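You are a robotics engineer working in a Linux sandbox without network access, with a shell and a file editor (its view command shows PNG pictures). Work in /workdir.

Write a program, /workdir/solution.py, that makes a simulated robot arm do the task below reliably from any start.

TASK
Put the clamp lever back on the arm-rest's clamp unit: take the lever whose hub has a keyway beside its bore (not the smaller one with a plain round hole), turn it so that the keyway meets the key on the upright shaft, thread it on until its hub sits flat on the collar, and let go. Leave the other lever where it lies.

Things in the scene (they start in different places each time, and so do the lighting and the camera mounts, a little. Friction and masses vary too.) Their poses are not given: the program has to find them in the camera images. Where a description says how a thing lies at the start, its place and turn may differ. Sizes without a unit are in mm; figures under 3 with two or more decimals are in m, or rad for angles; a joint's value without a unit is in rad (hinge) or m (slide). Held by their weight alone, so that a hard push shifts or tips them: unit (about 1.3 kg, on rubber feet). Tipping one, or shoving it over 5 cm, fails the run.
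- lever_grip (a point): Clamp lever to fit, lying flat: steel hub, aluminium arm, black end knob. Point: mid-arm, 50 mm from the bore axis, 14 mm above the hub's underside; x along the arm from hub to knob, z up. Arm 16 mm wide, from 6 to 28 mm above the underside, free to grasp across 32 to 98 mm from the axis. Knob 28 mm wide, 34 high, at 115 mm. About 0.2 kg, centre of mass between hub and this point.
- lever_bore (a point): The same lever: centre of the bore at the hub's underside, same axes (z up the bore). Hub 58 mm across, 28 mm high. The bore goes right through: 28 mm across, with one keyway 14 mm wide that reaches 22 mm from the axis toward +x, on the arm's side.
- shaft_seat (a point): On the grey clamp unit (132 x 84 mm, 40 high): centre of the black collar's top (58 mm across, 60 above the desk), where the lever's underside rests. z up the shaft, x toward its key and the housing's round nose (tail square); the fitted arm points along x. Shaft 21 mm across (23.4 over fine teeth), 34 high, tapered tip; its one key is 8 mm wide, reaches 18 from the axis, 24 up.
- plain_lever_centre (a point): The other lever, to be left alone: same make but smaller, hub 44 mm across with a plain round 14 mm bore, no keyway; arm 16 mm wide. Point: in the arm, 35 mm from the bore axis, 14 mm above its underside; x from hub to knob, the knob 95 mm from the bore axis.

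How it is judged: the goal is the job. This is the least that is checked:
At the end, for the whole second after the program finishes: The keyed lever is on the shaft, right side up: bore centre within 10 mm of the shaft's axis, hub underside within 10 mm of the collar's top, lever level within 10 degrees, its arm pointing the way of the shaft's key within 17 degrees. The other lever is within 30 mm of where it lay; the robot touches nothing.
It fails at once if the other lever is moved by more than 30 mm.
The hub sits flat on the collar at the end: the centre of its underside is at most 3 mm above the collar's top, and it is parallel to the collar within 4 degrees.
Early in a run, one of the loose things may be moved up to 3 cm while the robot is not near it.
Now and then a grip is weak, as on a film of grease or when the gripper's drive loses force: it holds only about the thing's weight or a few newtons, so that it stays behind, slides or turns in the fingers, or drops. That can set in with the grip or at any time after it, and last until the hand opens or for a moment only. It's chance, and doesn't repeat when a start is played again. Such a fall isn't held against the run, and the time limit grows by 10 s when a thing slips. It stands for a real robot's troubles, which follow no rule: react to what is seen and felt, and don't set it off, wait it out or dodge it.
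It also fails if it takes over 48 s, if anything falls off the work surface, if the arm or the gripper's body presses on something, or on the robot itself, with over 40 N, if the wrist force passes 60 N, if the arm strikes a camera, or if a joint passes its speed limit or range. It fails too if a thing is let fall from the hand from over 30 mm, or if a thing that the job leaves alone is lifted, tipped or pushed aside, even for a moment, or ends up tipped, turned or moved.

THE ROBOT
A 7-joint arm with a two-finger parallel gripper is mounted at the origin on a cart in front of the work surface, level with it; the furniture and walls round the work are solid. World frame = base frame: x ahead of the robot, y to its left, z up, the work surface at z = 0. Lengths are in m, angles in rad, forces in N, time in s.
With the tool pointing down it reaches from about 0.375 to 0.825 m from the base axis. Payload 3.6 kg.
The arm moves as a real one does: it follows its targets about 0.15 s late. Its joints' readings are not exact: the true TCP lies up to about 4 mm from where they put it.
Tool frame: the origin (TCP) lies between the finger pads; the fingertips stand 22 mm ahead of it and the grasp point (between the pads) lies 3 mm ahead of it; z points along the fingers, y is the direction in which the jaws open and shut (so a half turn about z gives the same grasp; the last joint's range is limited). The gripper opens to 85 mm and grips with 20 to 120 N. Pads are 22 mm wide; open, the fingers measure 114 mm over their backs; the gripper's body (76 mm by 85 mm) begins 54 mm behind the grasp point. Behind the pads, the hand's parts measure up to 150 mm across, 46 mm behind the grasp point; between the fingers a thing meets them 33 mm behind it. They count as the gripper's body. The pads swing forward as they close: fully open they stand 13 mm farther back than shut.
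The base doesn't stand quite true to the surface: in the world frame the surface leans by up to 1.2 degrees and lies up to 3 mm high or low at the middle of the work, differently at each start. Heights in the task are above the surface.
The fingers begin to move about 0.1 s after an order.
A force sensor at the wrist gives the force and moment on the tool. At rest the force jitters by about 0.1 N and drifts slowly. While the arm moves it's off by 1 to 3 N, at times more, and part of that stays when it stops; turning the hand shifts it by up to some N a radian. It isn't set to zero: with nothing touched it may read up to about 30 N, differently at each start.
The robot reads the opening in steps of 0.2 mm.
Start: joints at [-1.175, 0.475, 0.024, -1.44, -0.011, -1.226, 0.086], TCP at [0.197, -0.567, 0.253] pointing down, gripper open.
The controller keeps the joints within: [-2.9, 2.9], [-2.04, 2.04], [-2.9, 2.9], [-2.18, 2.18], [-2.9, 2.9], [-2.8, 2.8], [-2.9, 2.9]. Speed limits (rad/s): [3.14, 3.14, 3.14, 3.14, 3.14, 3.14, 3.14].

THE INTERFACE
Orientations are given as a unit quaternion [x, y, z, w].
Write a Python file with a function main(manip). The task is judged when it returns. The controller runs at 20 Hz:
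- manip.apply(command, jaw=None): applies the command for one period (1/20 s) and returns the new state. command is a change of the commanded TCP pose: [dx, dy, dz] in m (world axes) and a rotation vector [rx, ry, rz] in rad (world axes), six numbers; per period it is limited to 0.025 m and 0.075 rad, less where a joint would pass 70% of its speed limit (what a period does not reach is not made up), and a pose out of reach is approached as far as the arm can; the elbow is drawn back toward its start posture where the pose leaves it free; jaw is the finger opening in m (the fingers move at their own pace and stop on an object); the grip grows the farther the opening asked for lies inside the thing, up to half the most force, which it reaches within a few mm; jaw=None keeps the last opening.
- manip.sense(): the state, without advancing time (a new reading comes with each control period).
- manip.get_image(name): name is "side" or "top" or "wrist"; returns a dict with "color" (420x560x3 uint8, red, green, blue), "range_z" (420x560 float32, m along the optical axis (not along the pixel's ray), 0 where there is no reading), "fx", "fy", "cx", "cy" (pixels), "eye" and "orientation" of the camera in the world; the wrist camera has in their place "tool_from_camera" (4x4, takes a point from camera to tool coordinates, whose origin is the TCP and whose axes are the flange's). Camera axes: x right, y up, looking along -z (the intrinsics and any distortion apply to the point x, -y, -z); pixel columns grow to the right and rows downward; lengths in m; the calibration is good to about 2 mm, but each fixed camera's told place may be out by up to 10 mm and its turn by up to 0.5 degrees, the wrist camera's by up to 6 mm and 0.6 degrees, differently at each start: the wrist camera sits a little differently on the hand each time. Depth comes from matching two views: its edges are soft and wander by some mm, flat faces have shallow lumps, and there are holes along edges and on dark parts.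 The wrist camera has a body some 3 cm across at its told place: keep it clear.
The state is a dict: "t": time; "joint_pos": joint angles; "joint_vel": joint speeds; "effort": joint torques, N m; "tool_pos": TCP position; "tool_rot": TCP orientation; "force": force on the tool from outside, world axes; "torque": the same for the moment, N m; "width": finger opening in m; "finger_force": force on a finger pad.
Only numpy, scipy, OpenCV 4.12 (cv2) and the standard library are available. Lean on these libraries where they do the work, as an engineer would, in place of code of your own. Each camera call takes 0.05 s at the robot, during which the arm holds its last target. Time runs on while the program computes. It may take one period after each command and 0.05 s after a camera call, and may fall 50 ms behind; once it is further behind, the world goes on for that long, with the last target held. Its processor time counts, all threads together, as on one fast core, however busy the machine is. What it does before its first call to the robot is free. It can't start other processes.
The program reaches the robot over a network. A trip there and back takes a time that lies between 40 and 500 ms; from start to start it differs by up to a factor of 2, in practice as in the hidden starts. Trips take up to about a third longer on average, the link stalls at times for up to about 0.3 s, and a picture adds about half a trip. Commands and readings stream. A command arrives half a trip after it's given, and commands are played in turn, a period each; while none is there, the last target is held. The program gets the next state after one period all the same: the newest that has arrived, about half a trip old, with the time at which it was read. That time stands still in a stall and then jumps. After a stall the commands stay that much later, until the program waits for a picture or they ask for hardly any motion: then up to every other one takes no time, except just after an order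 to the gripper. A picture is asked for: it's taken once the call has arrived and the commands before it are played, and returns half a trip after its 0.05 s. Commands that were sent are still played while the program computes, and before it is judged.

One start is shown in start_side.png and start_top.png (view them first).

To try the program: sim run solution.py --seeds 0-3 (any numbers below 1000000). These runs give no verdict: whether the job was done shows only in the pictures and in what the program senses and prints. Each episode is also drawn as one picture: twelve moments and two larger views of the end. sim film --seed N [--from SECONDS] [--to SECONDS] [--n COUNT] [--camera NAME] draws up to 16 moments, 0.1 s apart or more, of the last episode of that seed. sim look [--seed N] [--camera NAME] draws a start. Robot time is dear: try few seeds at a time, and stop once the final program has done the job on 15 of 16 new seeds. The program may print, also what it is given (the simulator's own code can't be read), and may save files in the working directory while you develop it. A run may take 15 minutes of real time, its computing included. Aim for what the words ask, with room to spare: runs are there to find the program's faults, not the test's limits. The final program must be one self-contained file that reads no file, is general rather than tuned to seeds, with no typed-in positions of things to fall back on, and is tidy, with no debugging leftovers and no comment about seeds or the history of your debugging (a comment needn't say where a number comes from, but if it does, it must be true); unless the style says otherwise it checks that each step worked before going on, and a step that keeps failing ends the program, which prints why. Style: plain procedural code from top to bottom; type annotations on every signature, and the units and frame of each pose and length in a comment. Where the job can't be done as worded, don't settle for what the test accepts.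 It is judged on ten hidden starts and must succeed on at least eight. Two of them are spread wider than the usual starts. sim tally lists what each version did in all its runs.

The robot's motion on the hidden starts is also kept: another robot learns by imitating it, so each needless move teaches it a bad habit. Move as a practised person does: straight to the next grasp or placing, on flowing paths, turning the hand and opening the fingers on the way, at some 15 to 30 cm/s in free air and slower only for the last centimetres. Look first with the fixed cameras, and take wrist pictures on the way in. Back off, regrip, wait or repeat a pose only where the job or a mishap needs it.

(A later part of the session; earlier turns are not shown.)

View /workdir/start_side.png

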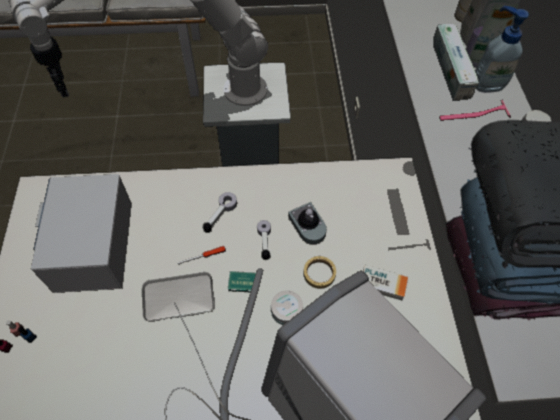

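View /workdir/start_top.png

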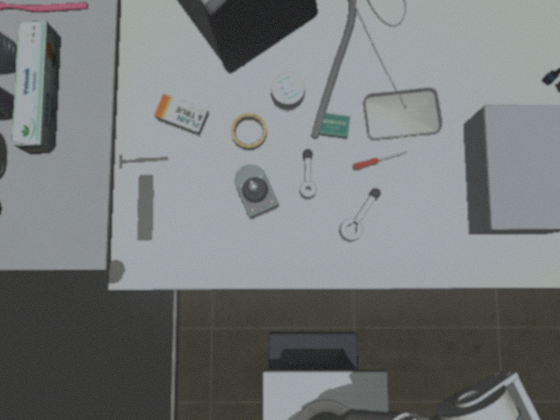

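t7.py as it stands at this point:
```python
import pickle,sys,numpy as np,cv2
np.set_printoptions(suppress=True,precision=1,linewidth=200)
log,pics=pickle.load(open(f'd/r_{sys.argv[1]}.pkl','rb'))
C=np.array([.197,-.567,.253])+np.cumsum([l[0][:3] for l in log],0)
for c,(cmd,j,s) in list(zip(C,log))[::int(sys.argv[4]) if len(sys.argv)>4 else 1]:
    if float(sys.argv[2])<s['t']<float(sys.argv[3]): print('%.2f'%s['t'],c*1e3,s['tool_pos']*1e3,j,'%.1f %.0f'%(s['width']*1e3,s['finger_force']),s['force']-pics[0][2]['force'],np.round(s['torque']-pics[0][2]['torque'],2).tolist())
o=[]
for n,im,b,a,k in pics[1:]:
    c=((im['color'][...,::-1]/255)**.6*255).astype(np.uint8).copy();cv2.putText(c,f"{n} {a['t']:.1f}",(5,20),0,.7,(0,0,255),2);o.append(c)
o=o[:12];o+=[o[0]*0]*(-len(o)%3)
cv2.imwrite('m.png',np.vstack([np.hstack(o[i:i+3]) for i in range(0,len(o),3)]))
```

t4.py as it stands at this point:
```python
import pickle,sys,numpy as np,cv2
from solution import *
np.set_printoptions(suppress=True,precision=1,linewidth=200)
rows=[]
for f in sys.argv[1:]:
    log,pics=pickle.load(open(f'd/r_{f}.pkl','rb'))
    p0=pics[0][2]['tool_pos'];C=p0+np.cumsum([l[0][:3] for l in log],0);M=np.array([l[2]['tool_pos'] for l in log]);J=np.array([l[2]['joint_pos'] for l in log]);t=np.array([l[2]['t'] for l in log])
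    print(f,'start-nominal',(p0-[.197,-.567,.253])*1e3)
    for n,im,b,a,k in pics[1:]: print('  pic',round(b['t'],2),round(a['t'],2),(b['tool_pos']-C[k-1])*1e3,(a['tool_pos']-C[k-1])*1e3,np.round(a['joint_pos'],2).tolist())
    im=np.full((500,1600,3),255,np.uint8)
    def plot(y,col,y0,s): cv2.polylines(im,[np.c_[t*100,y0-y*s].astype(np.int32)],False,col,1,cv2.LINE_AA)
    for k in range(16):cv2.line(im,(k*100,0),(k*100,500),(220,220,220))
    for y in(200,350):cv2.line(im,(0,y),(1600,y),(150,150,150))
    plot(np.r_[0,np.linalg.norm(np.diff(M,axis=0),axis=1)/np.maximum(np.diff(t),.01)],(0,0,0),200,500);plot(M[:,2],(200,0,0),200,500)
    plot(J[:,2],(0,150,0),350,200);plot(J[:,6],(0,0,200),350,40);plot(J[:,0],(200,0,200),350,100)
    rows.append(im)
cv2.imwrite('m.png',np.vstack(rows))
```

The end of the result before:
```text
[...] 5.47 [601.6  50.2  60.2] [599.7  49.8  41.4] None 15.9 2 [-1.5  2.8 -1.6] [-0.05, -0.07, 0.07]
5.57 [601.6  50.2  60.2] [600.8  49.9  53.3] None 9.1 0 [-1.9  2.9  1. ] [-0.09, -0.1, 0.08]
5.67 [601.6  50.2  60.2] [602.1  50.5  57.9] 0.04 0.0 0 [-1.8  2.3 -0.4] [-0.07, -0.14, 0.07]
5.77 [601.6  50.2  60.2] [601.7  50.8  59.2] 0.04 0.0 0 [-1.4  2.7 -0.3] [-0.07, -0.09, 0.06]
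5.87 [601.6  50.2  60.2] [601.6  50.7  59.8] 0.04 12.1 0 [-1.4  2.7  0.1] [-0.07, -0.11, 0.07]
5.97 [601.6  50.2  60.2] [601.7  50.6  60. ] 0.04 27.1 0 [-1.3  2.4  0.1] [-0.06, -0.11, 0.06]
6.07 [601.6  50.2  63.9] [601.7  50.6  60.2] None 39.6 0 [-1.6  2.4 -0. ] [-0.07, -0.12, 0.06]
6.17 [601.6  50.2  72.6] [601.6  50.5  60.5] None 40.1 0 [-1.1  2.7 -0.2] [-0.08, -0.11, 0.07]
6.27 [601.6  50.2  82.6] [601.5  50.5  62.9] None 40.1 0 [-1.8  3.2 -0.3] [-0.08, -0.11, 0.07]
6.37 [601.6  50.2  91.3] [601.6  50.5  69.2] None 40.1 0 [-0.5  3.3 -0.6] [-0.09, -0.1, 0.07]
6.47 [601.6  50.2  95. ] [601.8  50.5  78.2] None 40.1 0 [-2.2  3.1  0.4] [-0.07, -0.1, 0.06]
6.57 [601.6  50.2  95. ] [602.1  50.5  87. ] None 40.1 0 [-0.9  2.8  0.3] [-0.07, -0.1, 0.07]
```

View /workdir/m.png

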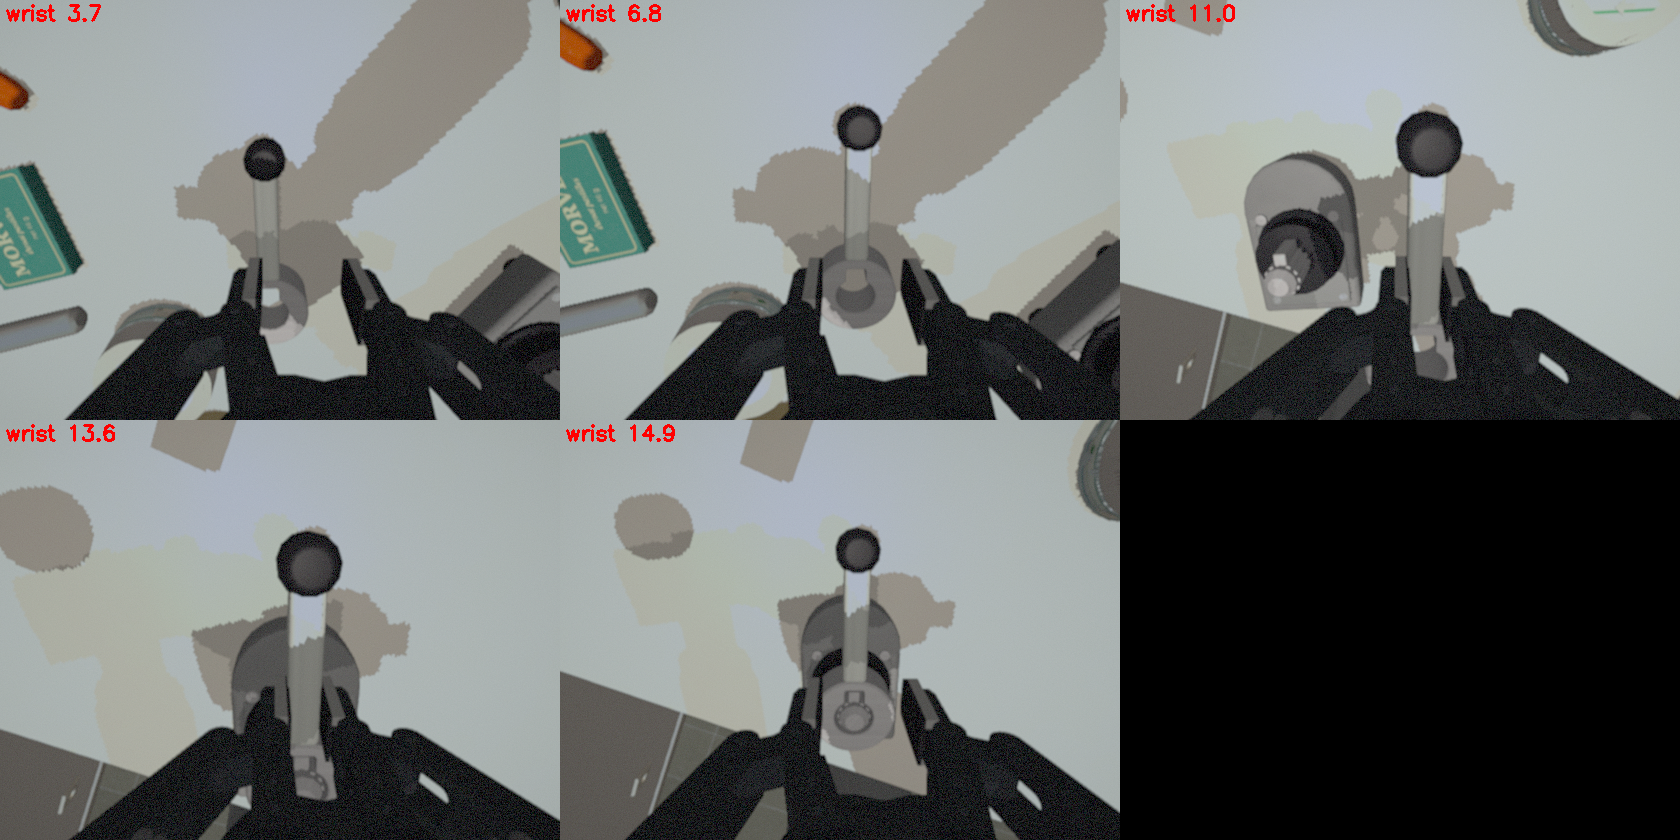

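```bash
cd /workdir; cat > wrap2.txt <<'E'

# dev only: emulate mishaps; plan chosen per start
_apply=Rec.apply;G={'thread':0,'plan':{}}
def apply(s,c,jaw=None):
    if not hasattr(s,'plan'):
        k='%.4f'%s.pics[0][1]['eye'][0];s.plan=G['plan']=PLANS.get(k,PLANS.get('*',{}));s.n=None;s.jaw=None;s.over=False;print('plan',k,s.plan)
    if jaw is not None:s.jaw=jaw
    P=s.plan.get('jaw')
    if P and s.n is None and (G['thread'] if P[0]=='T' else s.log and s.log[-1][2]['finger_force']>45):s.n=0
    if s.n is not None and not s.over:
        s.n+=1;_,a,b,w=P
        if s.jaw>0.02 or s.n>=a+b:s.over=True;jaw=s.jaw
        elif s.n>=a:jaw=w
    return _apply(s,c,jaw)
Rec.apply=apply
_thread=thread
def thread(arm,grip,seat):
    G['thread']+=1
    if G['thread']==1 and 'seat' in G['plan']: seat=seat@frame(*G['plan']['seat'])
    return _thread(arm,grip,seat)
E
(cat src.py wrap.txt wrap2.txt; echo "PLANS={'0.3866':dict(jaw=('G',30,4,.016)),'0.3965':dict(jaw=('G',25,999,.01597)),'0.4173':dict(jaw=('T',7,999,.0162)),'0.3785':dict(jaw=('T',12,999,.0162)),'0.3658':dict(seat=(.012,0,0)),'0.3765':dict(seat=(0,0,0,.3))}") > dev.py;  sim run dev.py --seeds 7,9,11,13,15,16 | grep -v 'drawn'
```

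```text
seed 7: ran (11.89 s, 0.17 s of it while the program computed)
  peaks (forces smoothed over 0.04 s; joint_speed as a share of its limit): {'wrist_N': 6.41, 'joint_speed': 0.39}
  printed:
    far 0.93 0.77 [ 0.526  0.37  -0.489] [ 0.445 -0.33   0.768]
    plan 0.3866 {'jaw': ('G', 30, 4, 0.016)}
    near [ 0.4369 -0.3374 -0.0059  0.7885 -0.0054  0.0059] [ 0.05   -0.0021  0.03    0.      0.      0.    ]
    held [ 0.0521 -0.0023  0.0325  0.      0.1827 -0.    ]
    Attempt 1, at 5.5 s: the grip faltered on the way.
    Attempt 2, at 7.0 s: the lever slipped out of the fingers.
    search wrist 0.0 0.56 [ 0.525 -0.14  -0.002  1.047 -0.011  0.002]
    search wrist 0.03 0.39 [ 0.52  -0.15   0.028  1.047 -0.011  0.002]
    search wrist 0.06 0.24 [ 0.525 -0.391  0.056  0.768 -0.01   0.005]
    search wrist 0.08 0.18 [ 0.33  -0.186  0.077  0.489 -0.009  0.008]
    search top 0.0 0.31 [ 0.595  0.31   0.009  2.583  0.006 -0.023]
    search side 0.0 0.35 [ 0.525 -0.145 -0.002  1.047 -0.02  -0.003]
    Attempt 3, at 8.8 s: the keyed lever does not lie flat under the hand.
    search wrist 0.0 0.38 [ 0.475 -0.05  -0.001 -0.349 -0.004  0.011]
    search wrist 0.03 0.34 [ 0.515 -0.135  0.028  0.908 -0.011 -0.   ]
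    search wrist 0.06 0.2 [ 0.51  -0.076  0.059 -2.862  0.009 -0.006]
    search wrist 0.08 0.19 [ 0.554 -0.076  0.079 -1.047  0.004  0.011]
    search top 0.0 0.31 [ 0.6    0.315  0.009  2.723  0.01  -0.023]
    search side 0.0 0.27 [ 0.625  0.38   0.007  2.723  0.007 -0.019]
    Attempt 4, at 9.4 s: the keyed lever is nowhere to be seen.
    search wrist 0.0 0.39 [ 0.475 -0.05  -0.001 -0.349 -0.004  0.011]
    search wrist 0.03 0.34 [ 0.515 -0.135  0.029  0.908 -0.011 -0.   ]
    search wrist 0.06 0.19 [ 0.51  -0.076  0.059 -2.862  0.009 -0.006]
    search wrist 0.08 0.19 [ 0.634 -0.196  0.079  2.164 -0.003 -0.011]
    search top 0.0 0.3 [ 0.72   0.07   0.007 -0.628 -0.005  0.025]
    search side 0.0 0.29 [ 5.300e-01 -1.400e-01 -2.000e-03  2.025e+00 -9.000e-03 -2.200e-02]
    Attempt 5, at 10.0 s: the keyed lever is nowhere to be seen.
    search wrist 0.0 0.39 [ 0.475 -0.05  -0.001 -0.349 -0.004  0.01 ]
    search wrist 0.03 0.34 [ 0.515 -0.135  0.029  0.908 -0.011 -0.   ]
    search wrist 0.06 0.2 [ 0.51  -0.076  0.059 -2.862  0.009 -0.006]
    search wrist 0.08 0.19 [ 0.554 -0.076  0.079 -1.047  0.004  0.01 ]
    search top 0.0 0.33 [ 0.595  0.315  0.009  2.723  0.01  -0.023]
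    search side 0.0 0.3 [ 0.51   0.45   0.008 -0.628  0.     0.019]
    Attempt 6, at 10.5 s: the keyed lever is nowhere to be seen.
    Stopped after 6 attempts: the keyed lever is nowhere to be seen.
    LOG 0.3866_0.0824
seed 9: ran (23.06 s, 0.24 s of it while the program computed)
  peaks (forces smoothed over 0.04 s; joint_speed as a share of its limit): {'wrist_N': 4.16, 'joint_speed': 0.64}
  printed:
    far 0.93 0.81 [0.664 0.25  0.489] [ 0.625 -0.115  2.025]
    plan 0.3965 {'jaw': ('G', 25, 999, 0.01597)}
    near [ 0.6049 -0.1017 -0.      2.0232 -0.0066  0.0142] [0.05   0.0015 0.03   0.     0.     0.    ]
    spot [ 0.559  0.02  -0.001  0.887  0.013  0.001]
    Attempt 1, at 11.6 s: the grip was weak or the lever had moved in it.
    search wrist 0.0 0.26 [ 6.350e-01  2.100e-01 -1.000e-03  2.304e+00 -1.000e-03  1.100e-02]
    search wrist 0.03 0.2 [ 0.565  0.095  0.031 -3.002 -0.01   0.005]
    search wrist 0.06 0.2 [ 0.645  0.05   0.06  -1.326 -0.004 -0.01 ]
    search wrist 0.08 0.19 [ 0.591  0.12   0.08  -0.908  0.001 -0.011]
    search top 0.0 0.58 [ 0.77   0.2   -0.005  1.606  0.008  0.01 ]
    search side 0.0 0.55 [ 7.550e-01  2.000e-01 -1.200e-02  1.606e+00 -1.000e-03  1.200e-02]
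    Attempt 2, at 14.1 s: the keyed lever does not lie flat under the hand.
    search wrist 0.0 0.43 [ 0.765  0.195 -0.005  1.606  0.003  0.012]
    search wrist 0.03 0.33 [ 0.665  0.245  0.026 -2.164 -0.01  -0.008]
    search wrist 0.06 0.27 [ 7.760e-01  2.500e-01  5.500e-02 -3.142e+00 -1.200e-02  3.000e-03]
    search wrist 0.08 0.19 [ 0.726  0.26   0.076 -2.164 -0.01  -0.008]
    search top 0.0 0.45 [ 0.48  -0.235  0.001 -0.628  0.003 -0.011]
    search side 0.0 0.46 [ 0.48  -0.25  -0.009 -0.489  0.01  -0.006]
    Attempt 3, at 17.4 s: the keyed lever does not lie flat under the hand.
    search wrist 0.0 0.38 [ 0.47  -0.255  0.004 -0.489  0.002 -0.019]
    search wrist 0.03 0.33 [ 0.475 -0.379  0.036 -0.07   0.01  -0.017]
    search wrist 0.06 0.21 [ 0.621 -0.384  0.064  3.142 -0.011  0.016]
    search wrist 0.08 0.22 [ 0.561 -0.234  0.082 -2.164 -0.019 -0.   ]
    search top 0.0 0.57 [ 0.77   0.2   -0.005  1.606  0.009  0.008]
    search side 0.0 0.53 [ 0.76   0.2   -0.012  1.606 -0.     0.013]
    Attempt 4, at 20.7 s: the keyed lever does not lie flat under the hand.
    search wrist 0.0 0.42 [ 0.765  0.2   -0.005  1.606  0.002  0.012]
    search wrist 0.03 0.32 [ 0.665  0.245  0.026 -2.164 -0.009 -0.009]
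    search wrist 0.06 0.28 [ 7.760e-01  2.450e-01  5.500e-02  3.142e+00 -1.200e-02  2.000e-03]
    search wrist 0.08 0.18 [ 0.726  0.255  0.076 -2.164 -0.009 -0.009]
    search top 0.0 0.42 [ 0.47  -0.24   0.001 -0.489  0.004 -0.012]
    search side 0.0 0.38 [ 0.485 -0.25  -0.01  -0.489  0.009 -0.004]
    Attempt 5, at 21.2 s: the keyed lever is nowhere to be seen.
    search wrist 0.0 0.43 [ 0.765  0.195 -0.005  1.606  0.003  0.011]
    search wrist 0.03 0.31 [ 0.665  0.245  0.026 -2.443 -0.011 -0.005]
    search wrist 0.06 0.27 [ 7.760e-01  2.500e-01  5.500e-02  3.142e+00 -1.100e-02  3.000e-03]
    search wrist 0.08 0.18 [ 0.721  0.325  0.076 -0.768  0.006 -0.01 ]
    search top 0.0 0.44 [ 0.475 -0.24   0.002 -0.489  0.004 -0.012]
    search side 0.0 0.41 [ 0.475 -0.235 -0.009 -0.628  0.009 -0.008]
    Attempt 6, at 21.7 s: the keyed lever is nowhere to be seen.
    Stopped after 6 attempts: the keyed lever is nowhere to be seen.
    LOG 0.3965_0.1021
seed 11: ran (16.36 s, 0.34 s of it while the program computed)
  peaks (forces smoothed over 0.04 s; joint_speed as a share of its limit): {'wrist_N': 15.32, 'joint_speed': 0.3}
  printed:
    far 0.95 0.76 [ 0.466  0.316 -0.628] [ 0.51   0.125 -1.885]
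    plan 0.3658 {'seat': (0.012, 0, 0)}
    near [ 5.3180e-01  1.0150e-01 -5.2000e-03 -1.9286e+00 -1.4400e-02  8.0000e-04] [0.05   0.0009 0.03   0.     0.     0.    ]
    held [ 0.0511  0.0014  0.0308 -0.     -0.0077 -0.    ]
    seat [ 0.4807  0.316   0.0532 -0.652  -0.0086 -0.0124]
    waited 1 T 8.47 h 35.2 bore [-3.5 -3.6 42.8] shift [0. 0.] F [-0.5  0.7  0. ] w 0.0146 60
    T 8.78 h 24.0 bore [-0.2  0.1 35.2] shift [0. 0.] F [-0.2  0.1  0.5] w 0.0146 60
    T 8.88 h 19.5 bore [ 0.2  0.2 32.9] shift [0. 0.] F [ 0.9 -1.4 16.9] w 0.0146 62
    offset [10.9  1.2 31.7 -0.4  6. ]
    held [ 0.0507  0.0014  0.0311  0.     -0.0962 -0.    ]
    Attempt 1, at 9.9 s: the bore did not go over the shaft and key.
    held [ 0.0508  0.0014  0.031   0.     -0.0941 -0.    ]
    seat [ 0.4825  0.3156  0.0539 -0.6572 -0.012  -0.0102]
    waited 0 T 12.16 h 35.2 bore [-2.3 -3.9 43.6] shift [0. 0.] F [-0.4 -0.3  0.4] w 0.0146 61
    T 12.46 h 21.8 bore [ 0.   1.2 34.3] shift [0. 0.] F [-0.8 -0.  -0.3] w 0.0146 61
    T 12.76 h 8.3 bore [ 0.7  1.2 20.9] shift [0. 0.] F [-0.3 -0.3 -1.1] w 0.0146 61
    T 13.06 h -0.3 bore [-0.1  0.7  7.1] shift [0. 0.] F [-0.4 -0.5 -0.5] w 0.0146 61
    T 13.36 h -3.9 bore [-0.1  0.6 -0.2] shift [0. 0.] F [-0.1 -0.3  2.7] w 0.0146 61
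    T 13.41 h -4.5 bore [ 0.   0.5 -0.4] shift [0. 0.] F [-0.4 -0.7  6.3] w 0.0146 62
    offset [ 0.2  0.4 -0.2 -0.2  0.7]
    offset [ 1.   0.1 -0.4 -0.8 -0. ]
    Done: the keyed lever sits flat on the collar.
    LOG 0.3658_0.1021
seed 13: ran (23.62 s, 0.34 s of it while the program computed)
  peaks (forces smoothed over 0.04 s; joint_speed as a share of its limit): {'wrist_N': 10.42, 'joint_speed': 0.26}
  printed:
    far 0.93 0.74 [ 0.592  0.376 -0.349] [ 0.645 -0.175 -1.885]
    plan 0.4173 {'jaw': ('T', 7, 999, 0.0162)}
    near [ 6.3920e-01 -1.8240e-01 -1.6000e-03 -1.9364e+00 -1.3600e-02 -1.6400e-02] [0.05   0.0023 0.03   0.     0.     0.    ]
    held [ 0.0502  0.0031  0.0309 -0.     -0.0113  0.    ]
    seat [ 0.5992  0.3473  0.0618 -0.3346  0.0052 -0.0072]
    spot [ 0.534  0.276  0.008 -0.337  0.006  0.006]
    Attempt 1, at 14.0 s: the grip was weak or the lever had moved in it.
    search wrist 0.0 0.71 [ 0.58   0.155  0.002 -0.489  0.005 -0.007]
    near [ 0.5733  0.1522  0.0014 -0.4374  0.0018 -0.0073] [0.05   0.0022 0.03   0.     0.     0.    ]
    held [ 0.0493  0.0025  0.031  -0.     -0.0002 -0.    ]
    seat [ 0.5984  0.3495  0.0619 -0.3328  0.0052 -0.0057]
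    waited 0 T 19.47 h 35.2 bore [-0.9 -4.8 42.8] shift [0. 0.] F [-0.3 -0.3 -0.7] w 0.0144 62
    T 19.77 h 21.8 bore [ 0.8  1.1 34.5] shift [0. 0.] F [ 0.3 -0.  -0.1] w 0.0144 62
    T 20.07 h 8.3 bore [ 0.4  0.9 20.6] shift [0. 0.] F [-0.8 -0.3  0.1] w 0.0144 62
    T 20.37 h -0.3 bore [0.4 0.2 6.8] shift [0. 0.] F [ 0.  -0.4 -0.2] w 0.0144 62
    T 20.68 h -3.9 bore [0.5 0.  0.1] shift [0. 0.] F [-0.  -0.4  4.7] w 0.0144 62
    T 20.68 h -3.9 bore [0.5 0.  0.1] shift [0. 0.] F [-0.  -0.4  4.7] w 0.0144 62
    offset [ 0.  -0.   0.5  0.1  0.7]
    offset [ 1.2 -0.9 -0.2  0.2 -0.4]
    Done: the keyed lever sits flat on the collar.
    LOG 0.4173_0.0746
seed 15: ran (15.42 s, 0.32 s of it while the program computed)
  peaks (forces smoothed over 0.04 s; joint_speed as a share of its limit): {'wrist_N': 33.67, 'joint_speed': 0.19}
  printed:
    far 0.93 0.72 [ 0.64   0.256 -0.628] [ 0.505  0.09  -1.047]
    plan 0.3785 {'jaw': ('T', 12, 999, 0.0162)}
    near [ 0.5015  0.0579  0.     -0.9917  0.0153  0.0144] [ 0.05   -0.0058  0.03    0.      0.      0.    ]
    held [ 0.0498 -0.0058  0.0302  0.     -0.0034 -0.    ]
    seat [ 0.6465  0.2511  0.0643 -0.6331  0.0124  0.0159]
    spot [ 0.516  0.204  0.004 -0.633  0.011  0.016]
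    Attempt 1, at 13.1 s: the grip was weak or the lever had moved in it.
    search wrist 0.0 0.71 [ 0.53   0.185  0.003 -0.768  0.016  0.014]
    Attempt 2, at 13.4 s: the keyed lever lies upside down.
    Attempt 3, at 13.6 s: the keyed lever lies upside down.
    Attempt 4, at 13.8 s: the keyed lever lies upside down.
    Attempt 5, at 13.9 s: the keyed lever lies upside down.
    Attempt 6, at 14.1 s: the keyed lever lies upside down.
    Stopped after 6 attempts: the keyed lever lies upside down.
    LOG 0.3785_0.0578
seed 16: ran (12.69 s, 0.43 s of it while the program computed)
  peaks (forces smoothed over 0.04 s; joint_speed as a share of its limit): {'wrist_N': 14.12, 'joint_speed': 0.31}
  printed:
    far 0.95 0.81 [ 0.496  0.274 -0.209] [ 0.525 -0.195 -2.025]
    plan 0.3765 {'seat': (0, 0, 0, 0.3)}
    near [ 0.5346 -0.1881  0.0072 -2.0203 -0.0124 -0.0031] [ 0.05   -0.0014  0.03    0.      0.      0.    ]
    held [ 0.0503 -0.0011  0.0304 -0.     -0.002  -0.    ]
    seat [ 0.503   0.2763  0.0638 -0.2134  0.0021 -0.0144]
    waited 0 T 7.63 h 35.2 bore [-1.5 -0.1 42.1] shift [0. 0.] F [1.1 1.9 0.1] w 0.0144 62
    T 7.93 h 21.8 bore [-0.6  3.6 31.8] shift [0. 0.] F [ 0.   0.3 -0.7] w 0.0144 62
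    T 8.23 h 8.3 bore [ 3.2 -0.8 19. ] shift [0. 0.] F [ 2.6 -0.4  1.3] w 0.0144 63
    T 8.53 h -0.3 bore [ 0.2 -2.2  5. ] shift [0. 0.] F [-0.4 -0.8 -0.5] w 0.0144 62
    T 8.73 h -2.7 bore [ 0.3 -1.9  0.4] shift [0. 0.] F [-0.5 -3.7  6.2] w 0.0144 63
    offset [ 0.7 -1.9 -0.1 17.4  0.4]
    Attempt 1, at 10.1 s: the hub does not sit flat on the collar.
    search wrist 0.0 0.28 [ 6.050e-01  2.800e-01  4.000e-03  2.862e+00 -1.000e-03  1.500e-02]
    search wrist 0.03 0.27 [ 0.51   0.275  0.034  0.07   0.006 -0.013]
    search wrist 0.06 0.68 [ 0.505  0.276  0.064  0.07   0.006 -0.013]
    Attempt 2, at 10.2 s: the keyed lever does not lie flat under the hand.
    search wrist 0.0 0.3 [ 0.605  0.28   0.004  2.862 -0.     0.015]
    search wrist 0.03 0.28 [ 0.51   0.275  0.034  0.07   0.005 -0.014]
    search wrist 0.06 0.66 [ 0.505  0.276  0.064  0.07   0.005 -0.014]
    search wrist 0.08 0.18 [0.52  0.321 0.083 2.444 0.006 0.014]
    search top 0.0 0.43 [ 0.495 -0.065  0.     0.209  0.002 -0.015]
    search side 0.0 0.41 [ 0.54  -0.065  0.002  0.209 -0.008 -0.012]
    Attempt 3, at 10.7 s: the keyed lever does not lie flat under the hand.
    search wrist 0.0 0.3 [ 6.050e-01  2.800e-01  4.000e-03  2.862e+00 -1.000e-03  1.400e-02]
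    search wrist 0.03 0.31 [ 0.51   0.275  0.034  0.07   0.006 -0.013]
    search wrist 0.06 0.68 [ 0.505  0.276  0.064  0.07   0.006 -0.013]
    Attempt 4, at 10.9 s: the keyed lever does not lie flat under the hand.
    search wrist 0.0 0.3 [ 6.050e-01  2.800e-01  4.000e-03  2.862e+00 -1.000e-03  1.400e-02]
    search wrist 0.03 0.31 [ 0.51   0.275  0.034  0.07   0.006 -0.013]
    search wrist 0.06 0.69 [ 0.505  0.276  0.064  0.07   0.006 -0.013]
    Attempt 5, at 11.1 s: the keyed lever does not lie flat under the hand.
    search wrist 0.0 0.31 [ 6.050e-01  2.800e-01  4.000e-03  2.862e+00 -1.000e-03  1.400e-02]
    search wrist 0.03 0.31 [ 0.51   0.275  0.034  0.07   0.006 -0.013]
    search wrist 0.06 0.7 [ 0.505  0.276  0.064  0.07   0.006 -0.013]
    Attempt 6, at 11.3 s: the keyed lever does not lie flat under the hand.
    Stopped after 6 attempts: the keyed lever does not lie flat under the hand.
    LOG 0.3765_0.1013
6 run
```

```bash
cd /workdir; python3 t7.py 0.3866_0.0824 5 7 2; python3 t7.py 0.3965_0.1021 5 11.6 5;  python3 t7.py 0.3785_0.0578 7 13 4; cat > t9.py <<'E'
import pickle,sys,numpy as np,cv2
rows=[]
for f in sys.argv[1:]:
    f,ix=f.split(':');log,pics=pickle.load(open(f'd/r_{f}.pkl','rb'));w=[p for p in pics if p[0]=='wrist'];o=[]
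    for i in ix.split(','):
        n,im,b,a,k=w[int(i)];c=((im['color'][...,::-1]/255)**.6*255).astype(np.uint8).copy();cv2.putText(c,f"{f} {a['t']:.1f}",(5,20),0,.7,(0,0,255),2);o.append(c)
    rows.append(np.hstack(o))
cv2.imwrite('m.png',np.vstack(rows))
E
python3 t9.py 0.3866_0.0824:1,2,3 0.3965_0.1021:1,2,3 0.3785_0.0578:1,2,3 0.3765_0.1013:1,2,3; sim film --seed 9 --from 5.2 --to 11.2 --n 16 --camera wrist;  sim film --seed 15 --from 7.2 --to 13 --n 16 --camera wrist
```

View /workdir/m.png

```text
5.07 [ 474.3 -292.   142.8] [ 473.5 -301.3  105.2] None 14.4 61 [-4.1  1.2 -2.4] [0.04, 0.01, 0.06]
5.17 [ 474.3 -292.   142.8] [ 474.2 -296.6  127.4] None 14.4 61 [-3.  -2.1 -2.1] [0.05, 0.07, 0.07]
5.27 [ 474.3 -292.   142.8] [ 474.7 -292.8  137.2] None 14.4 61 [-2.5  0.3 -0.7] [0.1, 0.04, 0.05]
5.56 [ 474.4 -291.9  148.7] [ 474.2 -291.6  142.1] None 14.4 61 [-3.2  0.4 -2.4] [0.08, 0.04, 0.05]
5.66 [ 474.7 -286.9  159.3] [ 474.1 -291.6  142.9] None 14.4 61 [-3.1  0.1 -3.2] [0.09, 0.03, 0.07]
5.76 [ 475.5 -274.2  171.5] [ 474.  -291.3  147.1] None 14.4 61 [-3.7 -0.2 -2.4] [0.06, 0.03, 0.05]
5.87 [ 476.8 -253.7  182.4] [ 473.6 -288.7  156.6] None 14.4 61 [-3.6 -0.1 -1.3] [0.06, -0.01, 0.06]
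5.97 [ 478.5 -227.   186.9] [ 471.6 -282.5  168.1] None 14.4 61 [-5.2 -2.7 -3.3] [-0.07, 0.12, 0.04]
6.06 [ 480.2 -199.7  189.2] [ 474.8 -266.8  179.2] 0.016 14.4 61 [-3.7 -0.  -2.7] [-0.0, 0.06, 0.04]
6.16 [ 482.  -172.4  190.6] [ 480.  -241.   186.4] 0.016 14.4 61 [-2.4  0.7 -1.7] [0.06, 0.02, 0.04]
6.26 [ 483.7 -145.   191.4] [ 483.4 -211.6  190.2] 0.0 15.9 2 [-3.6  2.5  0.4] [0.09, 0.08, 0.04]
6.36 [ 483.7 -145.   191.4] [ 484.9 -184.7  192.5] None 15.9 0 [-4.1  1.5  1.1] [-0.01, 0.12, 0.04]
6.46 [ 483.7 -145.   191.4] [ 485.8 -159.5  193.8] None 10.2 0 [-1.9  2.3 -0.5] [0.18, 0.04, 0.03]
6.56 [ 483.7 -145.   191.4] [ 487.4 -149.   194.4] None 0.0 0 [-3.1  1.7  0.6] [0.09, 0.07, 0.03]
6.66 [ 483.7 -145.   191.4] [ 486.4 -146.   193.8] 0.04 0.0 0 [-2.1  0.5  0.8] [0.04, 0.05, 0.03]
6.76 [ 483.7 -145.   191.4] [ 485.3 -145.4  193.4] 0.04 0.0 0 [-2.5  0.1 -0. ] [0.06, 0.05, 0.03]
6.86 [ 483.7 -145.   191.4] [ 484.7 -145.3  193.2] 0.04 13.4 0 [-2.4  0.5  0.2] [0.04, 0.06, 0.03]
6.96 [ 483.7 -145.   191.4] [ 484.4 -145.2  193.2] 0.04 28.2 0 [-2.9  0.2  0.2] [0.05, 0.05, 0.01]
5.03 [582.2 -57.3  71.5] [580.6 -56.7  33.6] None 14.6 61 [-2.5  0.1 -4.5] [0.35, -0.08, -0.2]
5.28 [587.1 -49.1 136.5] [581.8 -57.   79.4] None 14.6 61 [-2.9 -0.4 -3.6] [0.31, -0.1, -0.2]
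5.53 [612.5  -6.5 171.1] [590.8 -44.5 139. ] None 14.6 61 [-4.9  0.2  1.4] [0.26, -0.09, -0.19]
5.78 [645.8  49.1 176.3] [617.8  -0.  172.7] None 14.6 61 [-2.2 -0.6 -2.4] [0.28, -0.15, -0.18]
6.03 [679.  104.8 170.1] [650.3  59.6 177.6] 0.01597 14.6 61 [ 0.3  3.3 -3. ] [0.28, -0.21, -0.12]
6.28 [692.3 127.  164.4] [682.3 114.5 170.3] 0.01597 15.9 1 [-1.   2.  -1.9] [0.05, -0.21, -0.07]
6.53 [692.3 127.  164.4] [691.8 133.9 166.8] 0.01597 15.9 0 [-1.2  2.8 -0.5] [0.14, -0.21, -0.05]
7.01 [692.3 127.  169.7] [692.5 125.1 165.3] 0.01597 15.9 0 [-2.6  2.3  0. ] [0.11, -0.22, -0.05]
7.26 [689.4 124.7 173.6] [692.4 124.2 167.4] 0.01597 15.9 0 [-2.4  2.2 -1.1] [0.13, -0.23, -0.07]
7.50 [665.2 105.2 173. ] [688.6 124.5 173.8] 0.01597 15.9 0 [-2.4  2.  -0.8] [0.17, -0.24, -0.07]
7.75 [631.3  78.  170.5] [662.6 108.7 173.6] 0.01597 15.9 0 [-2.7  2.8 -0. ] [0.12, -0.22, -0.07]
8.01 [597.9  51.  164.1] [628.5  79.1 171. ] 0.01597 15.9 0 [-1.4  2.1 -0. ] [0.11, -0.23, -0.08]
8.26 [569.3  28.  147.1] [595.1  50.9 163.6] 0.01597 15.9 0 [-0.3  0.8  0.5] [0.14, -0.23, -0.07]
8.51 [560.6  21.  133.6] [569.4  27.7 146.5] 0.01597 15.9 0 [-3.   2.3  0.8] [0.12, -0.21, -0.05]
8.76 [569.5  31.9 121.5] [563.3  22.8 136.3] 0.01597 15.9 0 [-2.5  2.7  0.9] [0.13, -0.21, -0.07]
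9.01 [579.3  44.  106.3] [569.6  32.4 120.3] 0.01597 15.9 0 [-2.4  2.2 -1. ] [0.13, -0.23, -0.06]
9.26 [587.9  54.6  91.1] [580.1  45.4 104.7] 0.01597 15.9 0 [-2.6  1.5 -0.4] [0.14, -0.22, -0.06]
9.51 [595.2  63.5  76. ] [588.8  56.   89.5] 0.01597 15.9 0 [-2.8  1.6 -1.1] [0.14, -0.24, -0.06]
9.76 [601.2  70.9  60.9] [596.   64.7  74.4] 0.01597 15.9 0 [-2.2  2.1  0.6] [0.13, -0.22, -0.06]
10.01 [605.2  75.9  48.2] [601.8  71.9  59.4] 0.01597 15.9 0 [-2.2  3.  -1.2] [0.14, -0.23, -0.06]
10.26 [607.   78.2  41. ] [605.4  76.4  47.7] 0.01597 15.9 0 [-1.9  2.4 -0.3] [0.14, -0.21, -0.06]
10.51 [608.4  79.9  34.7] [607.4  78.7  40.6] 0.01597 15.9 0 [-2.7  2.3 -0.4] [0.14, -0.22, -0.06]
10.76 [609.1  80.8  30.9] [608.7  80.3  34.2] 0.04 15.9 0 [-2.4  1.9  0. ] [0.13, -0.23, -0.07]
11.01 [609.1  80.8  34.8] [609.2  81.   31.4] None 39.4 0 [-2.2  2.4 -0.2] [0.13, -0.24, -0.05]
11.26 [609.1  80.8  67.4] [608.   81.   35.8] None 40.1 0 [-0.9  2.2 -1.3] [0.14, -0.2, -0.07]
11.51 [609.1  80.8  93.4] [609.5  81.5  71.1] None 40.1 0 [-2.1  0.4  0.8] [0.13, -0.23, -0.05]
7.15 [635.2 180.2 141.1] [616.3 166.2 141.7] None 14.4 63 [-1.   0.2 -3.1] [-0.02, -0.15, 0.0]
7.35 [659.6 198.1 140.2] [632.9 178.4 141.4] None 14.4 63 [ 0.1  0.1 -2.3] [-0.04, -0.17, 0.02]
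7.55 [678.3 211.9 137.3] [657.7 195.9 140.2] 0.0162 15.9 9 [-1.1  0.4  0.4] [0.07, -0.14, 0.03]
7.75 [678.3 211.9 137.3] [674.6 209.1 138.1] 0.0162 16.3 7 [-1.4  1.   0. ] [0.2, -0.01, 0.02]
8.18 [678.3 211.9 151. ] [677.6 213.  137.8] 0.0162 16.3 7 [-2.2  3.2 -2.4] [0.63, 0.18, -0.02]
8.38 [678.3 211.9 185.3] [677.8 212.3 146.8] 0.0162 16.3 6 [-2.3  1.4 -3.6] [0.25, -0.02, -0.0]
8.58 [678.3 211.9 219.6] [678.6 209.8 181.4] 0.0162 16.1 0 [-1.8 -0.5 -0.8] [0.04, -0.09, 0.03]
8.78 [678.3 211.9 233.3] [679.5 209.3 215.3] 0.0162 16.1 0 [-0.6 -0.6 -0.1] [0.08, -0.07, 0.02]
8.98 [665.8 210.9 233. ] [678.6 210.8 230.7] 0.0162 16.1 0 [-0.4  0.1 -0.5] [0.05, -0.09, 0.02]
9.18 [634.4 208.5 230.9] [667.2 211.8 233.8] 0.0162 16.1 0 [0.  0.3 0.8] [0.06, -0.1, 0.01]
9.38 [599.7 206.  225.2] [638.7 210.1 232.4] 0.0162 16.1 0 [-1.9  0.8  0.4] [0.05, -0.07, 0.03]
9.58 [566.6 203.6 213.7] [604.8 207.8 227.4] 0.0162 16.1 0 [-2.2 -1.3 -0.1] [0.08, -0.07, 0.03]
9.78 [538.4 201.8 193.8] [571.7 205.5 216.5] 0.0162 16.1 0 [ 0.2 -1.  -0.8] [0.07, -0.07, 0.02]
9.98 [521.  201.1 164.5] [542.5 203.3 197.3] 0.0162 16.1 0 [-0.   1.2  0.4] [0.04, 0.02, 0.02]
10.18 [515.7 201.1 142.7] [524.4 202.6 171.9] 0.0162 16.1 0 [-1.7 -1.4  0.4] [0.05, -0.05, 0.03]
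10.38 [518.4 199.  135.9] [517.6 202.3 150.2] 0.0162 16.1 0 [-1.5  0.7 -0.2] [0.07, -0.06, 0.02]
10.58 [529.7 191.  123.7] [518.6 200.5 138.1] 0.0162 16.1 0 [-0.9  1.1  1. ] [0.09, -0.07, 0.03]
10.78 [539.9 183.7 111.5] [527.  192.2 124.4] 0.0162 16.1 0 [-0.6  0.6  0.1] [0.05, -0.09, 0.04]
10.98 [549.  177.2  99.3] [538.4 184.7 112.6] 0.0162 16.1 0 [-0.7  1.7 -1. ] [0.08, -0.08, 0.02]
11.18 [557.1 171.5  87.2] [548.1 178.1 100.7] 0.0162 16.1 0 [-0.8  0.8  0.3] [0.06, -0.09, 0.03]
11.38 [564.2 166.6  75.1] [556.4 172.4  88.6] 0.0162 16.1 0 [ 0.2 -0.9 -0.6] [0.07, -0.07, 0.01]
11.58 [570.2 162.4  63. ] [563.6 167.5  76.5] 0.0162 16.1 0 [-0.2  0.2  1.6] [0.07, -0.08, 0.02]
11.78 [574.5 159.5  52.6] [569.7 163.3  64.4] 0.0162 16.1 0 [-0. -0.  0.] [0.05, -0.08, 0.04]
11.98 [576.7 158.   46.2] [574.  160.1  54. ] 0.0162 16.1 0 [-1.8  0.2  0.6] [0.06, -0.08, 0.02]
12.18 [578.2 156.9  41.2] [576.5 158.5  47.2] 0.0162 16.1 0 [-0.5 -0.7  0.6] [0.07, -0.08, 0.02]
12.38 [578.9 156.5  38.7] [579.4 158.2  44.7] 0.04 16.1 14 [-6.4  1.6 28.2] [0.15, 1.2, -0.02]
12.58 [578.9 156.5  40.1] [584.3 159.7  44. ] None 33.3 12 [ 1.   6.2 23.7] [0.73, -0.08, -0.03]
12.78 [578.9 156.5  59.9] [584.1 159.1  43.5] None 40.1 8 [ 1.6  4.1 15.8] [0.43, -0.3, 0.01]
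12.98 [578.9 156.5  89.6] [578.  156.1  55.7] None 40.1 0 [-0.7  0.2 -1.1] [0.08, -0.08, 0.03]
picture: /workdir/pics/part_3_9.png
picture: /workdir/pics/part_4_15.png
```

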